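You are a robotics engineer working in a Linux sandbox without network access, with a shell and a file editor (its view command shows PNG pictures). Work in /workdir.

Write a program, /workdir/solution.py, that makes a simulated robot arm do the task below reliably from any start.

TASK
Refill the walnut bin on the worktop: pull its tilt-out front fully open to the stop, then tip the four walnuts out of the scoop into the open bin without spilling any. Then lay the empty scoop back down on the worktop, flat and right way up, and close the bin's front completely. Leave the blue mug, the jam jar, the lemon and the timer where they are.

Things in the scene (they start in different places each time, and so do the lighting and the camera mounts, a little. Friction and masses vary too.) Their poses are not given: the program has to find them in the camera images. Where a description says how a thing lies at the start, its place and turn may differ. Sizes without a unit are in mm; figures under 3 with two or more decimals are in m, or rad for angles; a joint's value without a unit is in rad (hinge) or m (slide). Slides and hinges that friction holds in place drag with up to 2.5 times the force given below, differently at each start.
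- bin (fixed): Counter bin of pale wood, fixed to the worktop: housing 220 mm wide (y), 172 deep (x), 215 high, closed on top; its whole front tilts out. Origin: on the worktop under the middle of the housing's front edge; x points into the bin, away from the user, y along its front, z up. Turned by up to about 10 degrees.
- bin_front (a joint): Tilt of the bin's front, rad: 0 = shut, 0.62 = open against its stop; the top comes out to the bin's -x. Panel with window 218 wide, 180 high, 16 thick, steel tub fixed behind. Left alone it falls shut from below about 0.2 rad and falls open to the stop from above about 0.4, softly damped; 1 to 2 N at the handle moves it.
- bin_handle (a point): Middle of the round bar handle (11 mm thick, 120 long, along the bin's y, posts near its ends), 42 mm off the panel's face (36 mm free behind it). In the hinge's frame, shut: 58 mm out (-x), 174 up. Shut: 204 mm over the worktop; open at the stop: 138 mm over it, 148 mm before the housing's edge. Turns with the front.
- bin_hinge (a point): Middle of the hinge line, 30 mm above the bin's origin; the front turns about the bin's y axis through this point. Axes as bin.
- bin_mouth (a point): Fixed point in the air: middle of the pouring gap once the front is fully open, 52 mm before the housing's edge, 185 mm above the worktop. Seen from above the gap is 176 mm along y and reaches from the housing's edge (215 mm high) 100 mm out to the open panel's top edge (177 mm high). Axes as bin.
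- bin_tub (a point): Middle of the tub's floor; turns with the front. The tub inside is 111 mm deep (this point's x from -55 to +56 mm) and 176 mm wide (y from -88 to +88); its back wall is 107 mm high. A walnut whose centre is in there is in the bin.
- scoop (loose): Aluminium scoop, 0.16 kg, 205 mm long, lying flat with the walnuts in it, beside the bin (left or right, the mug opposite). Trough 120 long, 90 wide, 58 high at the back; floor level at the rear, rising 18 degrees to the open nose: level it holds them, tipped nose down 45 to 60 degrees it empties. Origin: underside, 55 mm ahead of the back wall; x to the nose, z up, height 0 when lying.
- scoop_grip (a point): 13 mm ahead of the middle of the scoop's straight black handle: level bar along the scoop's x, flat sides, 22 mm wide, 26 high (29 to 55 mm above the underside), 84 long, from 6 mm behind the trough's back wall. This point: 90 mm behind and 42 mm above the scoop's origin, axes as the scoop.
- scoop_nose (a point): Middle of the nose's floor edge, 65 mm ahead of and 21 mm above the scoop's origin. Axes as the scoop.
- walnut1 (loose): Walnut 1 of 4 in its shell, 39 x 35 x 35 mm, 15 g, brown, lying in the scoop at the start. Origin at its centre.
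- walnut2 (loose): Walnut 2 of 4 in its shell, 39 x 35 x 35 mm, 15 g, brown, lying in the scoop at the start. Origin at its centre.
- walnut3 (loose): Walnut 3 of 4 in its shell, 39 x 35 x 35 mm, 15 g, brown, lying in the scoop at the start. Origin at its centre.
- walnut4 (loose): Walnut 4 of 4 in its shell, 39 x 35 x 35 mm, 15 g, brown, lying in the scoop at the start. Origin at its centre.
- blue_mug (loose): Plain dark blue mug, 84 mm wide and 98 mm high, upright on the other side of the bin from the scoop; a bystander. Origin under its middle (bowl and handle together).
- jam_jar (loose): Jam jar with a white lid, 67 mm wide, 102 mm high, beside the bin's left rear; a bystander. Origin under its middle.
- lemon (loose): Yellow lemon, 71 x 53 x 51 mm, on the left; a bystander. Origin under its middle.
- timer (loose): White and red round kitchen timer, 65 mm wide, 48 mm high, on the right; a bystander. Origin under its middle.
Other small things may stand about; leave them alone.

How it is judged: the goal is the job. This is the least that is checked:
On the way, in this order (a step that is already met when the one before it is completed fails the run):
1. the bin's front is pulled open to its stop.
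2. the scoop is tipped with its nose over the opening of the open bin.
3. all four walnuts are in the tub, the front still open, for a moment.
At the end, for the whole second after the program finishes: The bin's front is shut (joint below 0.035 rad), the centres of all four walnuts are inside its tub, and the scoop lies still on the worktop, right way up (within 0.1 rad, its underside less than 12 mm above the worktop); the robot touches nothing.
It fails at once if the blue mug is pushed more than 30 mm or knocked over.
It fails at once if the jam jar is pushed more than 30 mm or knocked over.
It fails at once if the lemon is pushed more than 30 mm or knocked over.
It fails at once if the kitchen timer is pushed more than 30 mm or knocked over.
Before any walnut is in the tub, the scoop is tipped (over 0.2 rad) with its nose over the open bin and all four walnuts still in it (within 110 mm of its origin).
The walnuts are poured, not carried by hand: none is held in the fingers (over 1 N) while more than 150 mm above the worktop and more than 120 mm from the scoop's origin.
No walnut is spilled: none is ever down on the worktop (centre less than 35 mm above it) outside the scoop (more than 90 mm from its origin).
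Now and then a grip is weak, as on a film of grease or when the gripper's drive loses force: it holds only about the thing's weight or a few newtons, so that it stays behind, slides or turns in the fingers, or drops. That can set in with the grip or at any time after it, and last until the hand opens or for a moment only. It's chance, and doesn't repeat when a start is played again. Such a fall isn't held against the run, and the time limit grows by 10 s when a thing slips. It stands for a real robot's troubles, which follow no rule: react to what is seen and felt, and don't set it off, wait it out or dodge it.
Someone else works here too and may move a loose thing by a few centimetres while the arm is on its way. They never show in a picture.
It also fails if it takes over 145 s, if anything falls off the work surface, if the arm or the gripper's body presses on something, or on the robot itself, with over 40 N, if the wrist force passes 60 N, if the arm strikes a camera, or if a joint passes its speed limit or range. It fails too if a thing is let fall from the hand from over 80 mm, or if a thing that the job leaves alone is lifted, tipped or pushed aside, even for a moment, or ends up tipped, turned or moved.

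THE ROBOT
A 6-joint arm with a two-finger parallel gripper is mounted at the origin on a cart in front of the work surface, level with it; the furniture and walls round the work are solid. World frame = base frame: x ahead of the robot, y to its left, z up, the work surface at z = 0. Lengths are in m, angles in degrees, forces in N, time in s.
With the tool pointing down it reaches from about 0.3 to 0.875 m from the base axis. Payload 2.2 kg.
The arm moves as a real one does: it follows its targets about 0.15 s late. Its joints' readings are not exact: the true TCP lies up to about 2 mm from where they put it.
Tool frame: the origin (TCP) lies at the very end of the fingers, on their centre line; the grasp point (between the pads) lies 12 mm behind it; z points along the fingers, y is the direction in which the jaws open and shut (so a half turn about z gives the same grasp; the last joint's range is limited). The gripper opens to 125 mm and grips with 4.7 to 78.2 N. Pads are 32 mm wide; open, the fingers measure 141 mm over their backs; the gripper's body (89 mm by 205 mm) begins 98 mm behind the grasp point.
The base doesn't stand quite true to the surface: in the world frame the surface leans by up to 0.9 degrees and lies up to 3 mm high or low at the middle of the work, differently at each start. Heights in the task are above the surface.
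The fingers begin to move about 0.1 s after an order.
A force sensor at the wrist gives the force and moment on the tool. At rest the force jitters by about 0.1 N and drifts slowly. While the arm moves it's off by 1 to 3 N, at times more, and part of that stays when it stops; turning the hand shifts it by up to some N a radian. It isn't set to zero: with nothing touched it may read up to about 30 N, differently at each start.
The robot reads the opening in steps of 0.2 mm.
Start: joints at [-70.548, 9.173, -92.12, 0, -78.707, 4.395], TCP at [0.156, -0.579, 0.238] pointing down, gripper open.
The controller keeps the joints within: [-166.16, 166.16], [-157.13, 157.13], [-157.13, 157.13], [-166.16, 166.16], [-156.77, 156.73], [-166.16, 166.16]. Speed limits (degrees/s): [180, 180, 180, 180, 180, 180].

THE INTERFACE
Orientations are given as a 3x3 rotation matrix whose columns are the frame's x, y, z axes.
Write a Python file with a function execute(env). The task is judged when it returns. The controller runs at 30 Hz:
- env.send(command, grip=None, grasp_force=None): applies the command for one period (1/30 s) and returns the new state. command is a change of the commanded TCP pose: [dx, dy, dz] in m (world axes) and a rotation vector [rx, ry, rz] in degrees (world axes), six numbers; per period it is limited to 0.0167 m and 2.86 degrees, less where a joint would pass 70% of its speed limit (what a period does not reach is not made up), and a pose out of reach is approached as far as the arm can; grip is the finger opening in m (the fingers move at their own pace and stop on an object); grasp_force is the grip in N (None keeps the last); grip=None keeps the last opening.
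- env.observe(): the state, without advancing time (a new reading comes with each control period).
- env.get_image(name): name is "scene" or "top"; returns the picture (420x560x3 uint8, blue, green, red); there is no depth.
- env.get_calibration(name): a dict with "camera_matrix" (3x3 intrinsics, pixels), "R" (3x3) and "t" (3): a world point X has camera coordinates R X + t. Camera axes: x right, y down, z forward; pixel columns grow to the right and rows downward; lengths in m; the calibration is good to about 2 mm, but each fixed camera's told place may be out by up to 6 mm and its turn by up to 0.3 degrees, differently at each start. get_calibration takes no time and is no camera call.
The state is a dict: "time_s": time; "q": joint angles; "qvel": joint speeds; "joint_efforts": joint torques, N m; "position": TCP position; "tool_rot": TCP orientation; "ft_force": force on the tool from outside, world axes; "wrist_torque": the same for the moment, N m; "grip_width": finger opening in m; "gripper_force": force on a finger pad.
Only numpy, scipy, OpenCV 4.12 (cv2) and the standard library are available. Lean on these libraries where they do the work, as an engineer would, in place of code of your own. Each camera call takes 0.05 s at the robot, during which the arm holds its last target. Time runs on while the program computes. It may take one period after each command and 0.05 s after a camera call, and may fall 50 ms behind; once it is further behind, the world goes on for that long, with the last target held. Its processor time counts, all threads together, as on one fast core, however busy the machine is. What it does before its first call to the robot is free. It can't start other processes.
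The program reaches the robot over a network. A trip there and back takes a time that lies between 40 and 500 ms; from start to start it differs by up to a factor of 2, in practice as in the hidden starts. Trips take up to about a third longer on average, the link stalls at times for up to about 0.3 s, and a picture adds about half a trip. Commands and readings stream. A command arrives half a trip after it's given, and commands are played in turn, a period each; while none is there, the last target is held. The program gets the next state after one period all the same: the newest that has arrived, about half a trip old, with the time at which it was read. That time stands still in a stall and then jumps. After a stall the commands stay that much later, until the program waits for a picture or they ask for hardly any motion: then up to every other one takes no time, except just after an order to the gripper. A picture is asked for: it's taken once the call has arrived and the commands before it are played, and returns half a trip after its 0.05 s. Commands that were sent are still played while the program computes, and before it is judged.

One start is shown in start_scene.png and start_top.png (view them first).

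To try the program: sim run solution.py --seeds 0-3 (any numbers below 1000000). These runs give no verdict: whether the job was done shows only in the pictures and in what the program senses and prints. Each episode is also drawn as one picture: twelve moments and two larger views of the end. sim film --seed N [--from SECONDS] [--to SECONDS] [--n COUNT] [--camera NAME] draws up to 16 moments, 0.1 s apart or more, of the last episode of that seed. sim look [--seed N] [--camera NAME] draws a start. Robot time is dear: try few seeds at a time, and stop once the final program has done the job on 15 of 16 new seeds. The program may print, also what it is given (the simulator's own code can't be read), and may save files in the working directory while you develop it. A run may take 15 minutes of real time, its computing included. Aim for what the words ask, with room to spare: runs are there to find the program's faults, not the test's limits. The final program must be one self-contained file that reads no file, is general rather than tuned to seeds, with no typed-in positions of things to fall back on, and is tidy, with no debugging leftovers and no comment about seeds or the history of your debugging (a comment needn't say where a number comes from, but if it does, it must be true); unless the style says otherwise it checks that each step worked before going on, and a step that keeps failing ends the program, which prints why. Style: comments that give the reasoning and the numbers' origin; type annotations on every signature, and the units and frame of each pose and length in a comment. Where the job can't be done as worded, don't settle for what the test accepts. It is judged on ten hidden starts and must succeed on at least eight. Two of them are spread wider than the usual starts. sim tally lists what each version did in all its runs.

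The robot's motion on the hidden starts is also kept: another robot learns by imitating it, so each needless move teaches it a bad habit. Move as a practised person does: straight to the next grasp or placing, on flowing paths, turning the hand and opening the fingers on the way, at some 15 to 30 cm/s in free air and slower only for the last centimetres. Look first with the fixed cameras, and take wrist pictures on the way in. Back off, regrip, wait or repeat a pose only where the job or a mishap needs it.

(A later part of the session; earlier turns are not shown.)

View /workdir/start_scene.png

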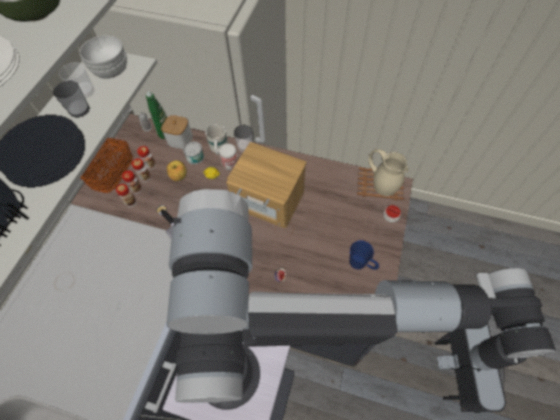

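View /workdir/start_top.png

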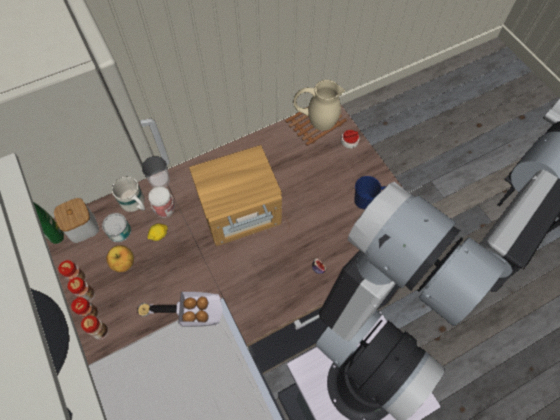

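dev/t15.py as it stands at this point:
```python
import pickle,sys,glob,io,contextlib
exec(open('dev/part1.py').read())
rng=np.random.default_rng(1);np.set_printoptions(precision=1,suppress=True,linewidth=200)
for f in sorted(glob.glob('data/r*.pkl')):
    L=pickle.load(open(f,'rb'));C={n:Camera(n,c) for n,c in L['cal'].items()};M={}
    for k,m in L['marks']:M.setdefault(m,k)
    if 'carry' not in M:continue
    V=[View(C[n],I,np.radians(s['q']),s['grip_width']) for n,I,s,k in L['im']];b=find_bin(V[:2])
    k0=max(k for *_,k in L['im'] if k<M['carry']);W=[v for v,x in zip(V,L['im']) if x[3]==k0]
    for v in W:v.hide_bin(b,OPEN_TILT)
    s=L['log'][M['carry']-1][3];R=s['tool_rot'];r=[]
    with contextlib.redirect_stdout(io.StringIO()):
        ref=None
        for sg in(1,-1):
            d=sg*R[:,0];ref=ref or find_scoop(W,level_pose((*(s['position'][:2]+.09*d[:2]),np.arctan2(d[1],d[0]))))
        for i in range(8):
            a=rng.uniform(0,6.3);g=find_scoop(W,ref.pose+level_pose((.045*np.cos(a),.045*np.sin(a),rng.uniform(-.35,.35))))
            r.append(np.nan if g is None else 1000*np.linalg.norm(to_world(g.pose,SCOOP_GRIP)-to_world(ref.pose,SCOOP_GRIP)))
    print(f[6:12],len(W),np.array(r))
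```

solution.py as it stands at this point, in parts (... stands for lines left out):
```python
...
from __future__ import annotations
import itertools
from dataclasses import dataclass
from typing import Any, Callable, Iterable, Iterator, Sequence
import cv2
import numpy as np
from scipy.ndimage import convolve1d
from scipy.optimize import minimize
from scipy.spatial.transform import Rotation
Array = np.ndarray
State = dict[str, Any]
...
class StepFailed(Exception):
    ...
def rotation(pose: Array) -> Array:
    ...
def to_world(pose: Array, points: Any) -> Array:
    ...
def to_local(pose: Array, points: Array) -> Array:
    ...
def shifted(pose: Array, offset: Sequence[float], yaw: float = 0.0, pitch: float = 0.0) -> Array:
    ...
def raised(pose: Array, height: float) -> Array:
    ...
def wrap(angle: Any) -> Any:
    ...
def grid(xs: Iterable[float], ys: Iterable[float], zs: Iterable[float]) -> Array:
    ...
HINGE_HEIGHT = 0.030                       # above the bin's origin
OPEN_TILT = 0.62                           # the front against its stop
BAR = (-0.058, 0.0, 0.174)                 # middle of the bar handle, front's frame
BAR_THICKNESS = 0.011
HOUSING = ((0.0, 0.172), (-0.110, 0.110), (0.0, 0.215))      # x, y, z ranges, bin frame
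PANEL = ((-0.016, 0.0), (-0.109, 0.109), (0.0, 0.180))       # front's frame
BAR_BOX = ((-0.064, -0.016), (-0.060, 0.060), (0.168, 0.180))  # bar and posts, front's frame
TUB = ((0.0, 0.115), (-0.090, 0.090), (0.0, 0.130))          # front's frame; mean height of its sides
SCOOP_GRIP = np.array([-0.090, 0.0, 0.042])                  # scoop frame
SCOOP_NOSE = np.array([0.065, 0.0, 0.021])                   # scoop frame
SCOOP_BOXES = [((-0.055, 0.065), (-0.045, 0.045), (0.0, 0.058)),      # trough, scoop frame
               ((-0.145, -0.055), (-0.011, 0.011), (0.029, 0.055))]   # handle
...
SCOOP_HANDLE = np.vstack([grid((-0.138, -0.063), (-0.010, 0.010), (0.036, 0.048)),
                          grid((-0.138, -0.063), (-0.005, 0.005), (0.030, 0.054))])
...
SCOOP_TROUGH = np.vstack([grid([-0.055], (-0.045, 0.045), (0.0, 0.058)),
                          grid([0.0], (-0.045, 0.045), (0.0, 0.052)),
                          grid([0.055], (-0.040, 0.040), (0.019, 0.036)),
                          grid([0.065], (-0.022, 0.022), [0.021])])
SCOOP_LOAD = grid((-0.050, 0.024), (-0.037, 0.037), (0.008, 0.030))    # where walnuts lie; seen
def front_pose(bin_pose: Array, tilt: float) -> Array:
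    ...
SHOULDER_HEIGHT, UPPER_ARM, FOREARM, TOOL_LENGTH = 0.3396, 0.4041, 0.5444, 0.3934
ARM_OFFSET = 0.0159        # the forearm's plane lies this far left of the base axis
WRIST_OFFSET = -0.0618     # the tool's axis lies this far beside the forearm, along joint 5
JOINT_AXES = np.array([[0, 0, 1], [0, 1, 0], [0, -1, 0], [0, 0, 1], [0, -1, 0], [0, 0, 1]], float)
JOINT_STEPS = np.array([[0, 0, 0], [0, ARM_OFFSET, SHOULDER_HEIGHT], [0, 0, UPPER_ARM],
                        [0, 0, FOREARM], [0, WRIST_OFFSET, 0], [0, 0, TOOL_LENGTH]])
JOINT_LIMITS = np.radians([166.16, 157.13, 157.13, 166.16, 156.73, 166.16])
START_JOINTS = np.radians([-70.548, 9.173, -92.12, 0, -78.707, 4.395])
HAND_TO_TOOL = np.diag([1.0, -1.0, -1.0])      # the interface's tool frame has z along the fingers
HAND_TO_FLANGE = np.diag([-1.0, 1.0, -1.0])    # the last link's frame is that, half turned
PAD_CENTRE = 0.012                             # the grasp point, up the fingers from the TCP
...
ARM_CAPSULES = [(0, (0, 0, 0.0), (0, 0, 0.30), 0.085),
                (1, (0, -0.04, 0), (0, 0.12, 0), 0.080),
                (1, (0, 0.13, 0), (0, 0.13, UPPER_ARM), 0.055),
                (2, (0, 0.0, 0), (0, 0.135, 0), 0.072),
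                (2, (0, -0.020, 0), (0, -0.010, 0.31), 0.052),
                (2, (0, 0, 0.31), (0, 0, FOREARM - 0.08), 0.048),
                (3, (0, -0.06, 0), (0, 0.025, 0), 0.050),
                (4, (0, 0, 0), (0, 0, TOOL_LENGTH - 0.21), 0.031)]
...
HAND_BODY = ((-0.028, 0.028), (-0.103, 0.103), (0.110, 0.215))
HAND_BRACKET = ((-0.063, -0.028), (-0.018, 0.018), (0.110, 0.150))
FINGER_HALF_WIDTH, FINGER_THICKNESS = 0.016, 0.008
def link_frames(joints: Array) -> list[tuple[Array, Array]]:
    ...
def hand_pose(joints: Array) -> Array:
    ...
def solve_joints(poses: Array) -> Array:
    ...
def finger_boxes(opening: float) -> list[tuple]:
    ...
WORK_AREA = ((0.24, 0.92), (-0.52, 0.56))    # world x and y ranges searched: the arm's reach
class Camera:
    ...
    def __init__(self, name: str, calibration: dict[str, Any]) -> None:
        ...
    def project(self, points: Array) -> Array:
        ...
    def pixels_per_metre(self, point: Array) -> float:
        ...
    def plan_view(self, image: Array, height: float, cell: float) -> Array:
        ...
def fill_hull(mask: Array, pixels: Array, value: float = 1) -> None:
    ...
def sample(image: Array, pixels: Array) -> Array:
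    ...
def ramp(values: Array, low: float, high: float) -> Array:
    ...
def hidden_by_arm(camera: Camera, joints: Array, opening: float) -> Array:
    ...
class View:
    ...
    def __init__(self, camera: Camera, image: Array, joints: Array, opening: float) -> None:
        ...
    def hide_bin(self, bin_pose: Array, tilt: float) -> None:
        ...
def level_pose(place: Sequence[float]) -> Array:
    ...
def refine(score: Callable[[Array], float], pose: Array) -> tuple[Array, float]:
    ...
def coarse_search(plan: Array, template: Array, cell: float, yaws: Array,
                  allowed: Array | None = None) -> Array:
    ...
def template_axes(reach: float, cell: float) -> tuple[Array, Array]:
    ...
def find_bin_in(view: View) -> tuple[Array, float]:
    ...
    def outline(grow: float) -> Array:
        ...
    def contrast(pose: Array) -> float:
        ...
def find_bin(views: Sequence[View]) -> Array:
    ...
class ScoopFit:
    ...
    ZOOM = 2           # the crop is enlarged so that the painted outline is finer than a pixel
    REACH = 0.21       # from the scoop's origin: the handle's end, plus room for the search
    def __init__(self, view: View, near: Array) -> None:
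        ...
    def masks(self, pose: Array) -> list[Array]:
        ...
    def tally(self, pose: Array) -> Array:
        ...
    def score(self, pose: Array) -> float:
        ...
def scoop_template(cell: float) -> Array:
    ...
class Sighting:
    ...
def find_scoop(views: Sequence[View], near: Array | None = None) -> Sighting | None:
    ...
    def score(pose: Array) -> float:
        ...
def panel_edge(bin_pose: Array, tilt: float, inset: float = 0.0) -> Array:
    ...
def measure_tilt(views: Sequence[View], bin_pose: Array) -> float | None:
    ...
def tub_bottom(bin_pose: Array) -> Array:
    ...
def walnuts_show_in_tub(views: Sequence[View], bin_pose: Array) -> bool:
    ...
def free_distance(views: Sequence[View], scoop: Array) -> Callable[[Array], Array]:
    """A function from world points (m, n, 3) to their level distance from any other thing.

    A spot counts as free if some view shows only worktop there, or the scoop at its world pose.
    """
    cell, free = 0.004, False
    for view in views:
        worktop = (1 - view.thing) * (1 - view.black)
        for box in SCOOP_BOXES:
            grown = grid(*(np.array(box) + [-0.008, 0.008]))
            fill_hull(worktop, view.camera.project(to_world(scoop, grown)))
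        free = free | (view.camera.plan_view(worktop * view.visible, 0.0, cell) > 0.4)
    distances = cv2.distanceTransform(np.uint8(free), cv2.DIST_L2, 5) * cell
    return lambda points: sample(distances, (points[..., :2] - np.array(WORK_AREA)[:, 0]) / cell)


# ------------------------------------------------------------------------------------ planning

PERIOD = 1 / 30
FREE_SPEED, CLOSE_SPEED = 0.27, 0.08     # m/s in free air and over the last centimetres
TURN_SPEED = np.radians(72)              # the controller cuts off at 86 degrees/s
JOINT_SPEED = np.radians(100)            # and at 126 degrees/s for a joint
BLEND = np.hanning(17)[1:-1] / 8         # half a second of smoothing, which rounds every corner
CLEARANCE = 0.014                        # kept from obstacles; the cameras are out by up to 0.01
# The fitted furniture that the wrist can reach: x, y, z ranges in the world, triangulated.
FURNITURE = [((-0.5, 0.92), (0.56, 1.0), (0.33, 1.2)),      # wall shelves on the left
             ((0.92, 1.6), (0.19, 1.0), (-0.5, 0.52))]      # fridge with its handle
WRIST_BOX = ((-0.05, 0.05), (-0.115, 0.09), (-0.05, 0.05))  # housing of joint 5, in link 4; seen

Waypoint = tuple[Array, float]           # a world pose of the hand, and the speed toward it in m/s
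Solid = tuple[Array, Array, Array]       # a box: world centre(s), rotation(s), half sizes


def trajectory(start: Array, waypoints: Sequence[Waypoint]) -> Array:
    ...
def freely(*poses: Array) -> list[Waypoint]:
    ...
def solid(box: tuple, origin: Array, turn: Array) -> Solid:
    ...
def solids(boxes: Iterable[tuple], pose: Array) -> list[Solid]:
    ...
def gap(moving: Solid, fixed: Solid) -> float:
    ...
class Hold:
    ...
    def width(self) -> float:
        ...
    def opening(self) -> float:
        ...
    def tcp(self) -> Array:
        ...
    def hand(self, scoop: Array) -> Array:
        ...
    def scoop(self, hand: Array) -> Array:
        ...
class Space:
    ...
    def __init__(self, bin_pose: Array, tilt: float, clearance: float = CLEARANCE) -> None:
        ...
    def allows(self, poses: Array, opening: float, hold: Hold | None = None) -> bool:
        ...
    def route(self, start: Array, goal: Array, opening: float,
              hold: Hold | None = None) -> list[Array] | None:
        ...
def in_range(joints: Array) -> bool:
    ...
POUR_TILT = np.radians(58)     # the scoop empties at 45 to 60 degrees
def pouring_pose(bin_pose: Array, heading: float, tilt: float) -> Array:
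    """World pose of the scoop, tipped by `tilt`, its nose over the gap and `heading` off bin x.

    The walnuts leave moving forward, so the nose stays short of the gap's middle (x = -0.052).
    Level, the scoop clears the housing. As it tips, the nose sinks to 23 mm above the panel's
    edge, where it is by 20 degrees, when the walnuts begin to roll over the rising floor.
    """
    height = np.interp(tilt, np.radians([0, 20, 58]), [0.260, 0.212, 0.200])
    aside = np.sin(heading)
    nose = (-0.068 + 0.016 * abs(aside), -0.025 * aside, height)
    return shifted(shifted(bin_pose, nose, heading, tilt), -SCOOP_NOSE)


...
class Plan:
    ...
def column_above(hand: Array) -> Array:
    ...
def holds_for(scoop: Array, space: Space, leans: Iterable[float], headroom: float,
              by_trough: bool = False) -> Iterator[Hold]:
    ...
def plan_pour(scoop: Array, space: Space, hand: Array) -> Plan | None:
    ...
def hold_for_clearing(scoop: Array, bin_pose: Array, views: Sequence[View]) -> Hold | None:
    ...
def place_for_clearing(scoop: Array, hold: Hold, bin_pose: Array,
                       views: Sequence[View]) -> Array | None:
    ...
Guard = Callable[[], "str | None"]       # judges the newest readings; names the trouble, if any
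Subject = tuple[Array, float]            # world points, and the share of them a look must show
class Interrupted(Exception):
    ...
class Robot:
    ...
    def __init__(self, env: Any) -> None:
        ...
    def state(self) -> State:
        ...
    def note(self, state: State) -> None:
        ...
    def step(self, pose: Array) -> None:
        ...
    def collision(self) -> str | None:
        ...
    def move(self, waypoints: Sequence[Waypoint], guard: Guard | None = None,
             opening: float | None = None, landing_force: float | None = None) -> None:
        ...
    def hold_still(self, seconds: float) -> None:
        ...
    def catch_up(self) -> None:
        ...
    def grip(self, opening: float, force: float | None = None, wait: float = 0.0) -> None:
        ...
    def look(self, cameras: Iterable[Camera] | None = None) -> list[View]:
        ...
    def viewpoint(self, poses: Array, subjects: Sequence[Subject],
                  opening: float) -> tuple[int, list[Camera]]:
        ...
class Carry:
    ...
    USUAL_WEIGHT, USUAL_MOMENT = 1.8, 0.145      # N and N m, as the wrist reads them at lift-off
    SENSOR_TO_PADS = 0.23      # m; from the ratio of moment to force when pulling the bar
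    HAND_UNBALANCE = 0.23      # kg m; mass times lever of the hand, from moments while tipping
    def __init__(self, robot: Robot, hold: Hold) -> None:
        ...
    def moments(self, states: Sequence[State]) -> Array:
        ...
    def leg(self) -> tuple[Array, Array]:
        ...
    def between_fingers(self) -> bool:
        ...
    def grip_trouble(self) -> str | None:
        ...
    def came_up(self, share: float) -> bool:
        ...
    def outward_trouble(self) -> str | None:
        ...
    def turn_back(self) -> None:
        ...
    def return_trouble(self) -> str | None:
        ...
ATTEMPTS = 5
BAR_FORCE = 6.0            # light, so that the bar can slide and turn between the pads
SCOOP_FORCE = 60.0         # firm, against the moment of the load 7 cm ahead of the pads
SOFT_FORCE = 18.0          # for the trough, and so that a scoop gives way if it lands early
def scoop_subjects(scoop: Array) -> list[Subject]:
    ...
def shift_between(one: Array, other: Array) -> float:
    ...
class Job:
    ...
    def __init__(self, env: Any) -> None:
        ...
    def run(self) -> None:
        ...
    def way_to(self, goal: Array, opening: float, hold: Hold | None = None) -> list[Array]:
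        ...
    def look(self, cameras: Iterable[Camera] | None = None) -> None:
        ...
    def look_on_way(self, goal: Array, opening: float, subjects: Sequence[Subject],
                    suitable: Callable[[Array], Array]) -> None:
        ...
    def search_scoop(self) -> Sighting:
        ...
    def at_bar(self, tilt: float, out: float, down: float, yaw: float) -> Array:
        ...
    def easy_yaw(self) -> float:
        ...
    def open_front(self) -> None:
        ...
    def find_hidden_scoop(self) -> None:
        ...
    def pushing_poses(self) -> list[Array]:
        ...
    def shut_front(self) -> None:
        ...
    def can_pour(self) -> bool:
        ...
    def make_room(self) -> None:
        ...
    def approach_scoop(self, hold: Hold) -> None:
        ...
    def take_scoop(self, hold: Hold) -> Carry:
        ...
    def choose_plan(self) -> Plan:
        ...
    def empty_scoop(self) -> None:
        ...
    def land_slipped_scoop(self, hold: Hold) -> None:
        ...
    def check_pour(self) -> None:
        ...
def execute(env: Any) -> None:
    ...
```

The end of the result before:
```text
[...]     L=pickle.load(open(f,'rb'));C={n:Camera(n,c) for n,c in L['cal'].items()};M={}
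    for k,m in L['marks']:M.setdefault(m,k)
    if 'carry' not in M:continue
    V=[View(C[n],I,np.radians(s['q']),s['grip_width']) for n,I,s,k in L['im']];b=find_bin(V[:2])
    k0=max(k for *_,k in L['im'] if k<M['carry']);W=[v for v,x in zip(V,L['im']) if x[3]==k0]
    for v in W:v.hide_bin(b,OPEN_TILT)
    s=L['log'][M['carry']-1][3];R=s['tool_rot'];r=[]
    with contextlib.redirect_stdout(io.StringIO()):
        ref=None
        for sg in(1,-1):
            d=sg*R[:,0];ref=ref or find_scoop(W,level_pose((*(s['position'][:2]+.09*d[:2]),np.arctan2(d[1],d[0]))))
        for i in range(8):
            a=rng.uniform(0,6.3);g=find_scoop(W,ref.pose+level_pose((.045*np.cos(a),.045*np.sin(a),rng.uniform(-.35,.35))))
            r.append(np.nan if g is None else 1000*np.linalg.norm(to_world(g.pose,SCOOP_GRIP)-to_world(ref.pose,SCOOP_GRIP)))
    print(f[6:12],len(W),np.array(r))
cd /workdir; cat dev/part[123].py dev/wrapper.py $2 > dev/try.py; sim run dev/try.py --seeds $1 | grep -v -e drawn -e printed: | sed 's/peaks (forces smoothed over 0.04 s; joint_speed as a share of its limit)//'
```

```bash
cd /workdir && sed -n 283,312p dev/part3.py; for w in 2 3; do sed -i -E "s/self.weights = \[[0-9]+ \*/self.weights = [$w */" dev/part1.py; echo W $w; python3 dev/t15.py > /tmp/w$w.txt; grep -c nan /tmp/w$w.txt; tr -d '[]' < /tmp/w$w.txt | awk '{for(i=3;i<=NF;i++){if($i>m)m=$i;s+=$i;n++}}END{print m,s/n}'; done; cat dev/t18.py
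```

```text
            self.tilt = tilt
        for view in self.views:
            view.hide_bin(self.bin, self.tilt)

    def look_on_way(self, goal: Array, opening: float, subjects: Sequence[Subject],
                    suitable: Callable[[Array], Array]) -> None:
        """Set out for a world pose, and look from the last spot on the way that shows the subjects.

        `suitable` tells for world poses (n, 5) whether the hand may stop there.
        """
        corners = [self.robot.target, *self.way_to(goal, opening), goal]
        way = np.vstack([np.linspace(a, b, 2 + int(np.linalg.norm((b - a)[:3]) / 0.02))[1:]
                         for a, b in itertools.pairwise(corners)])
        way = np.vstack([self.robot.target, way])
        stops = np.flatnonzero(suitable(way)) if suitable(way).any() else [0]
        index, cameras = self.robot.viewpoint(way[stops], subjects, opening)
        if stops[index] > 0:
            self.robot.move(freely(*way[1:stops[index] + 1]), opening=opening)
        self.look(cameras)

    def search_scoop(self) -> Sighting:
        """Find the scoop anywhere, from above the bar, where the arm leaves both sides in sight."""
        for height in (0.08, 0.16):
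            perch = self.at_bar(OPEN_TILT, 0.05, -height, self.easy_yaw())
            self.robot.move(freely(*self.way_to(perch, self.robot.opening), perch))
            self.look()
            seen = find_scoop(self.views)
            if seen:
                self.scoop = seen.pose
                return seen
W 2
0
0.9 0.49375
W 3
2
nan 0.759167
import pickle,sys
exec(open('dev/part1.py').read())
np.set_printoptions(precision=3,suppress=True,linewidth=200)
L=pickle.load(open(f'data/r217679.pkl','rb'));C={n:Camera(n,c) for n,c in L['cal'].items()}
V=[View(C[n],I,np.radians(s['q']),s['grip_width']) for n,I,s,k in L['im']];print([find_bin_in(v) for v in V[:2]]);b=find_bin(V[:2]);p=find_scoop(V[:2]).pose;o=[]
for i in(1,2,4,7):
    v=V[i];q=find_scoop([v],p).pose;f=ScoopFit(v,p)
    I=cv2.warpAffine(L['im'][i][1],np.c_[np.eye(2)/4,f.corner],tuple(2*np.array(f.visible.shape)),flags=cv2.INTER_CUBIC|cv2.WARP_INVERSE_MAP)
    for part in(SCOOP_HANDLE,SCOOP_TROUGH,SCOOP_LOAD):cv2.polylines(I,[cv2.convexHull(((v.camera.project(to_world(q,part))-f.corner)*4).astype('i'))],True,(0,255,0))
    o.append(np.vstack([cv2.resize(I,(450,450)),cv2.resize(np.uint8(np.dstack(f.weights).clip(-1,1)*127+127),(450,450))]))
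cv2.imwrite('/tmp/m.png',np.hstack(o))
Traceback (most recent call last):
  File "/workdir/dev/t15.py", line 17, in <module>
    a=rng.uniform(0,6.3);g=find_scoop(W,ref.pose+level_pose((.045*np.cos(a),.045*np.sin(a),rng.uniform(-.35,.35))))
                                        ^^^^^^^^
AttributeError: 'NoneType' object has no attribute 'pose'
```

```bash
cd /workdir && wc -l /tmp/w2.txt /tmp/w3.txt; cat /tmp/w2.txt; cat /tmp/w3.txt
```

```text
   2 /tmp/w2.txt
  30 /tmp/w3.txt
  32 total
215265 2 [0.5 0.5 0.5 0.7 0.7 0.5 0.9 0.1]
216727 1 [0.6 0.7 0.2 0.5 0.4 0.5 0.4 0.2]
215265 2 [0.9 1.3 1.8 0.4 0.2 0.2 0.6 1.4]
216727 1 [0.4 0.4 0.1 0.4 0.5 0.5 0.6 0.2]
217679 1 [nan nan nan 1.3 nan 1.3 2.2 nan]
220961 2 [1.2 0.6 0.8 0.9 1.3 1.1 0.7 1.2]
223380 1 [1.4 1.2 1.2 1.6 0.4 0.7 0.9 1.5]
223464 2 [0.5 0.7 1.4 1.2 1.2 1.2 0.5 0.4]
223871 1 [0.9 0.2 0.2 1.4 0.6 0.4 0.7 0.2]
226496 2 [0.8 0.8 0.9 0.  0.9 0.5 0.2 1. ]
230997 2 [0.3 0.1 0.2 0.2 0.6 0.5 0.5 0.3]
231269 2 [nan 0.9 0.6 0.4 0.8 0.9 1.3 0.8]
234269 2 [0.8 1.  0.7 0.7 0.3 0.4 0.6 0.7]
234717 1 [0.6 1.3 0.4 1.3 0.4 0.4 0.3 0.6]
236567 2 [1.3 1.7 1.3 1.1 0.7 1.  2.  2.2]
239266 2 [0.4 0.6 0.5 0.9 0.4 0.4 1.2 0.4]
240441 2 [1.2 3.  0.6 0.9 1.  0.5 2.  1.6]
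240704 2 [0.5 0.8 0.6 0.7 0.4 0.8 0.6 1.2]
242401 2 [0.9 0.8 1.4 0.6 1.  0.7 1.3 1.3]
245832 1 [0.4 1.  0.1 0.8 0.6 1.7 0.6 0.3]
247408 1 [0.2 0.4 0.3 0.4 1.  0.3 0.3 0.3]
249244 2 [1.1 0.3 0.7 0.2 0.3 0.5 0.2 0.8]
252394 1 [1.  0.9 0.8 1.3 0.1 0.5 0.2 0.4]
253593 2 [0.7 0.3 0.2 0.4 0.5 0.1 0.3 0.1]
254067 1 [0.6 0.7 0.8 0.8 0.4 1.5 0.2 1.5]
255034 2 [1.5 1.  0.9 1.6 1.6 2.6 0.3 2.4]
256210 1 [0.9 0.3 0.8 0.6 0.5 0.7 0.3 0.5]
256345 2 [0.4 0.3 0.3 0.7 0.5 0.6 0.1 0.8]
257669 1 [0.2 0.6 0.3 0.2 0.3 0.8 0.5 0.5]
259783 1 [3.5 1.6 1.2 0.7 1.2 1.9 1.3 1.4]
260283 2 [0.3 0.5 1.  0.7 0.5 0.3 0.6 0.4]
264563 2 [1.3 1.  1.2 0.5 1.5 0.5 0.3 0.5]
```

```bash
cd /workdir && cat > /tmp/a.py <<'E'
import pickle,sys
exec(open('dev/part1.py').read())
np.set_printoptions(precision=3,suppress=True,linewidth=200)
L=pickle.load(open(f'data/r217679.pkl','rb'));C={n:Camera(n,c) for n,c in L['cal'].items()}
V=[View(C[n],I,np.radians(s['q']),s['grip_width']) for n,I,s,k in L['im']];print([(x[0],x[3]) for x in L['im']],L['marks']);b=find_bin(V[:2]);p=find_scoop(V[:2]).pose;o=[]
for i in range(len(V)-1):
    v=V[i];g=find_scoop([v],p);q=p if g is None else g.pose;f=ScoopFit(v,p)
    I=cv2.warpAffine(L['im'][i][1],np.c_[np.eye(2)/4,f.corner],tuple(2*np.array(f.visible.shape)),flags=cv2.INTER_CUBIC|cv2.WARP_INVERSE_MAP)
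    for part in(SCOOP_HANDLE,SCOOP_TROUGH,SCOOP_LOAD):cv2.polylines(I,[cv2.convexHull(((v.camera.project(to_world(q,part))-f.corner)*4).astype('i'))],True,(0,255,0))
    o.append(np.vstack([cv2.resize(I,(400,400)),cv2.resize(np.uint8(np.dstack(f.weights).clip(-1,1)*127+127),(400,400))]))
cv2.imwrite('/tmp/m.png',np.hstack(o))
E
python3 /tmp/a.py
```

View /tmp/m.png

```text
[('scene', 0), ('top', 0), ('scene', 251), ('scene', 621), ('top', 621), ('scene', 703)] [(351, 'carry'), (465, 'back'), (565, 'laid')]
scoop ['scene', 'top'] [ 0.345  0.378 -2.08 ] [0.52 0.99] [1. 1.] 0.288
scoop ['scene'] [ 0.296  0.446 -2.887] [-0.33  1.  ] [1.   0.97] 0.038
scoop ['top'] [ 0.347  0.374 -2.033] [0.65 0.99] [1. 1.] 0.303
scoop ['scene'] [ 0.356  0.369 -1.917] [-0.07  0.93] [0.52 0.83] 0.24
scoop ['scene'] [ 0.28   0.353 -2.728] [0. 0.] [0. 0.] 0.0
scoop ['top'] [ 0.357  0.37  -2.02 ] [0.71 0.99] [1. 1.] 0.0
```

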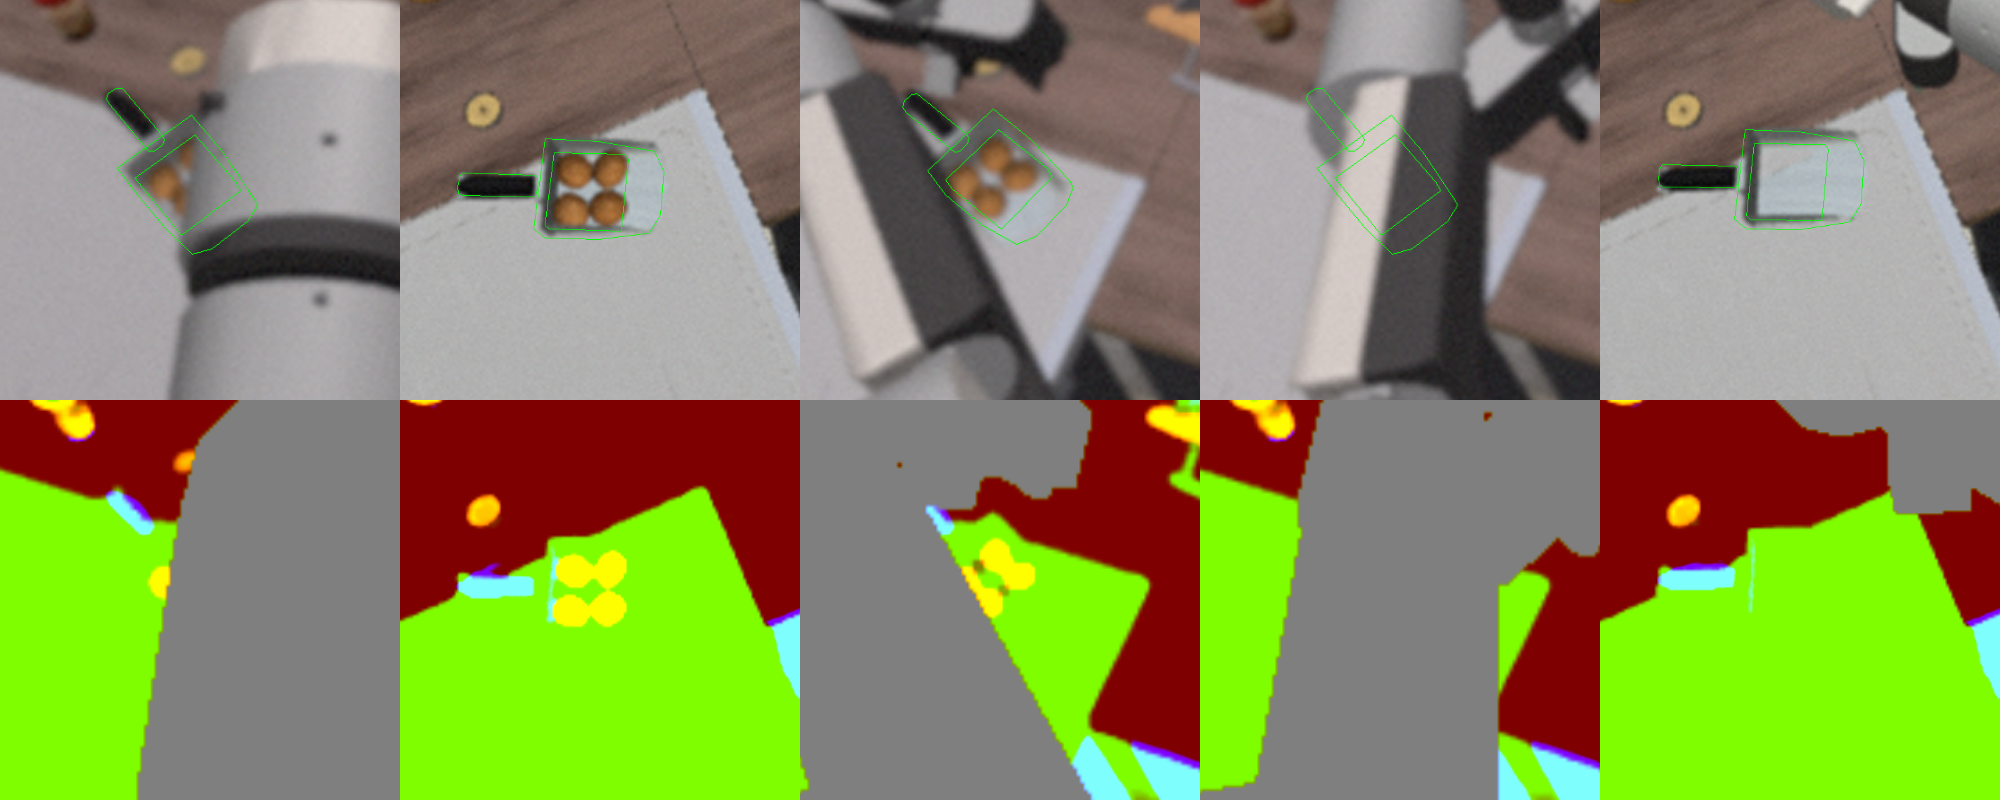

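```bash
cd /workdir && grep -n "self.weights =" dev/part1.py; for f in 1 2 3; do grep -v '#DBG' dev/part$f.py | awk -v f=$f 'length>100{print f": "$0}'; done; python3 -m pyflakes --version; python3 -m black --version
```

```text
390:        self.weights = [3 * self.votes[0], self.votes[1], 2 * self.nut * self.visible]
1: TUB = ((0.0, 0.115), (-0.090, 0.090), (0.0, 0.130))          # front's frame; mean height of its sides
1:         """WORK_AREA at a height, as from above: columns along world x, rows along y, `cell` apart."""
1:     return cv2.remap(image, rows, None, cv2.INTER_LINEAR).reshape(pixels.shape[:-1] + image.shape[2:])
1:         self.thing = cv2.morphologyEx(np.maximum(ramp(warmth, -0.05, -0.17), ramp(warmth, 0.12, 0.32)),
1:         inner, outer = np.split(sample(view.pale_wood, view.camera.project(to_world(pose, points))), 2)
1:     return np.dstack([part / part.sum() - rest / rest.sum() for part, rest in pairs]).astype(np.float32)
1:     if agreement[0] < (0.1 if near is None else -0.2) or agreement[1] < 0.55 or seen.min() < 0.25 or seen.sum() < 0.9:
2:         pads = (0.008, 0, 0.036) if self.by_trough else SCOOP_GRIP + [0.03 * min(self.lean, 0), 0, 0]
2:         if to_world(column[0], corners)[:, 2].min() > headroom and space.allows(column, hold.opening):
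2:         tipping = [hold.hand(pouring_pose(space.bin_pose, heading, tilt)) for tilt in (0, POUR_TILT)]
2:     """A hold for moving the scoop at a world pose aside while the front is shut, if there is one."""
2:                 and shut.allows(column_above(hands[-1]), hold.opening) and plan_pour(way[-1], opened, hands[-1])):
3:             clear = [1 - np.float32(hidden_by_arm(camera, joints, opening)) for camera in self.cameras]
3:         return "the scoop has turned in the fingers" if lost > 0.7 * self.load else self.grip_trouble()
3:             via = Space(self.bin, self.tilt, clearance).route(self.robot.target, goal, opening, hold)
3:         """The hand's present yaw, changed only as far as the last joint needs in front of the bin."""
3:         """With the hand at the bar, look for a scoop that the arm hid, before the front swings out."""
3:         if seen is None or (shift_between(seen.pose, self.scoop) > 0.015 and seen.handle_seen < 0.55):
3:             robot.move([(raised(robot.target, 0.03), CLOSE_SPEED), (raised(grasp, 0.18), FREE_SPEED)])
3:         robot.move(freely(*via, arc[0]) + [(pose, 0.10) for pose in arc[1:]], landing_force=SOFT_FORCE)
4.1.0 Python 3.13.15 on Linux
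python3.13: No module named black
```

```bash
cd /workdir && cat > /tmp/e.py <<'E'
def sub(f, *pairs):
    p=f'dev/part{f}.py'; s=open(p).read()
    for a,b in pairs:
        assert s.count(a)==1,(a,s.count(a)); s=s.replace(a,b)
    open(p,'w').write(s)
sub(1,
("0.130))          # front's frame; mean height of its sides","0.130))          # front's frame; sides' height seen"),
('"""WORK_AREA at a height, as from above: columns along world x, rows along y, `cell` apart."""','"""WORK_AREA at a height, from above: columns along world x, rows along y, `cell` apart."""'),
("    return cv2.remap(image, rows, None, cv2.INTER_LINEAR).reshape(pixels.shape[:-1] + image.shape[2:])","    values = cv2.remap(image, rows, None, cv2.INTER_LINEAR)\n    return values.reshape(pixels.shape[:-1] + image.shape[2:])"),
("""        self.thing = cv2.morphologyEx(np.maximum(ramp(warmth, -0.05, -0.17), ramp(warmth, 0.12, 0.32)),
                                      cv2.MORPH_CLOSE, np.ones((3, 3), np.uint8))""","""        unlike = np.maximum(ramp(warmth, -0.05, -0.17), ramp(warmth, 0.12, 0.32))
        self.thing = cv2.morphologyEx(unlike, cv2.MORPH_CLOSE, np.ones((3, 3), np.uint8))"""),
("        inner, outer = np.split(sample(view.pale_wood, view.camera.project(to_world(pose, points))), 2)","        pixels = view.camera.project(to_world(pose, points))\n        inner, outer = np.split(sample(view.pale_wood, pixels), 2)"),
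("    return np.dstack([part / part.sum() - rest / rest.sum() for part, rest in pairs]).astype(np.float32)","    return np.float32(np.dstack([part / part.sum() - rest / rest.sum() for part, rest in pairs]))"),
("    if agreement[0] < (0.1 if near is None else -0.2) or agreement[1] < 0.55 or seen.min() < 0.25 or seen.sum() < 0.9:","    alike = agreement[0] >= (0.1 if near is None else -0.2) and agreement[1] >= 0.55\n    if not alike or seen.min() < 0.25 or seen.sum() < 0.9:"),
)
sub(2,
("        pads = (0.008, 0, 0.036) if self.by_trough else SCOOP_GRIP + [0.03 * min(self.lean, 0), 0, 0]","        on_handle = SCOOP_GRIP + [0.03 * min(self.lean, 0), 0, 0]\n        pads = (0.008, 0, 0.036) if self.by_trough else on_handle"),
("        if to_world(column[0], corners)[:, 2].min() > headroom and space.allows(column, hold.opening):","        lowest = to_world(column[0], corners)[:, 2].min()\n        if lowest > headroom and space.allows(column, hold.opening):"),
("        tipping = [hold.hand(pouring_pose(space.bin_pose, heading, tilt)) for tilt in (0, POUR_TILT)]","        tipping = [hold.hand(pouring_pose(space.bin_pose, heading, tilt))\n                   for tilt in (0, POUR_TILT)]"),
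("aside while the front is shut, if there is one.","aside while the front is shut, or None."),
("hold.opening) and plan_pour(way[-1], opened, hands[-1])):","hold.opening)\n                and plan_pour(way[-1], opened, hands[-1])):"),
("# housing of joint 5, in link 4; seen","# joint 5's housing, link 3; seen"),
("""    Level, the scoop clears the housing. As it tips, the nose sinks to 23 mm above the panel's
    edge, where it is by 20 degrees, when the walnuts begin to roll over the rising floor.""","""    Level, the scoop clears the housing. By 20 degrees, when the walnuts begin to roll over the
    rising floor, the nose has sunk to 35 mm above the panel's edge; it ends 23 mm above it."""),
)
sub(3,
("            clear = [1 - np.float32(hidden_by_arm(camera, joints, opening)) for camera in self.cameras]","            clear = [1 - np.float32(hidden_by_arm(camera, joints, opening))\n                     for camera in self.cameras]"),
("""        return "the scoop has turned in the fingers" if lost > 0.7 * self.load else self.grip_trouble()""","""        if lost > 0.7 * self.load:
            return "the scoop has turned in the fingers"
        return self.grip_trouble()"""),
("            via = Space(self.bin, self.tilt, clearance).route(self.robot.target, goal, opening, hold)","            space = Space(self.bin, self.tilt, clearance)\n            via = space.route(self.robot.target, goal, opening, hold)"),
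("The hand's present yaw, changed only as far as the last joint needs in front of the bin.","The hand's world yaw, changed only as far as the last joint needs before the bin."),
("With the hand at the bar, look for a scoop that the arm hid, before the front swings out.","From the bar, look for a scoop that the arm hid, before the front swings out."),
("        if seen is None or (shift_between(seen.pose, self.scoop) > 0.015 and seen.handle_seen < 0.55):","        if seen is None or (shift_between(seen.pose, self.scoop) > 0.015\n                            and seen.handle_seen < 0.55):"),
("            robot.move([(raised(robot.target, 0.03), CLOSE_SPEED), (raised(grasp, 0.18), FREE_SPEED)])","            robot.move([(raised(robot.target, 0.03), CLOSE_SPEED)] + freely(raised(grasp, 0.18)))"),
("for pose in arc[1:]], landing_force=SOFT_FORCE)","for pose in arc[1:]],\n                   landing_force=SOFT_FORCE)"),
)
E
python3 /tmp/e.py && cat dev/part[123].py | grep -v '#DBG' > solution.py && python3 -m pyflakes solution.py; awk 'length>100' solution.py; grep -n -i -e seed -e dbg -e 'mark(' -e 'print(' solution.py; python3 - <<'E'
import ast
t=ast.parse(open('/workdir/solution.py').read())
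for n in ast.walk(t):
    if isinstance(n,ast.FunctionDef):
        if n.returns is None or any(a.annotation is None and a.arg!='self' for a in n.args.args): print(n.name)
E
sim run solution.py --seeds 200-203
```

```text
1044:                print(f"Trying again, since {trouble}.")
1172:                print(f"The push was cut short, since {trouble}.")
1244:                print("Gripping afresh, since the scoop did not come up firmly.")
1286:            print(f"Laying the scoop down, since {trouble}.")
1337:        print("Done: walnuts show in the tub, the scoop lies empty, and the front is shut.")
1339:        print(f"Stopped: {failure}.")
seed 200: ran (29.16 s, 0.42 s of it while the program computed)
  peaks (forces smoothed over 0.04 s; joint_speed as a share of its limit): {'wrist_N': 9.5, 'joint_speed': 0.38}
  printed:
    Done: walnuts show in the tub, the scoop lies empty, and the front is shut.
seed 201: ran (26.99 s, 0.41 s of it while the program computed)
  peaks (forces smoothed over 0.04 s; joint_speed as a share of its limit): {'wrist_N': 9.06, 'joint_speed': 0.44}
  printed:
    Done: walnuts show in the tub, the scoop lies empty, and the front is shut.
seed 202: ran (30.98 s, 0.37 s of it while the program computed)
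  peaks (forces smoothed over 0.04 s; joint_speed as a share of its limit): {'wrist_N': 10.28, 'joint_speed': 0.4}
  printed:
    Done: walnuts show in the tub, the scoop lies empty, and the front is shut.
seed 203: ran (29.2 s, 0.4 s of it while the program computed)
  peaks (forces smoothed over 0.04 s; joint_speed as a share of its limit): {'wrist_N': 7.46, 'joint_speed': 0.39}
  printed:
    Done: walnuts show in the tub, the scoop lies empty, and the front is shut.
seed 200 drawn, picture: /workdir/pics/film_60_200.png
seed 201 drawn, picture: /workdir/pics/film_60_201.png
seed 202 drawn, picture: /workdir/pics/film_60_202.png
seed 203 drawn, picture: /workdir/pics/film_60_203.png
4 run
```

View /workdir/pics/film_60_200.png

View /workdir/pics/film_60_201.png

View /workdir/pics/film_60_202.png

View /workdir/pics/film_60_203.png

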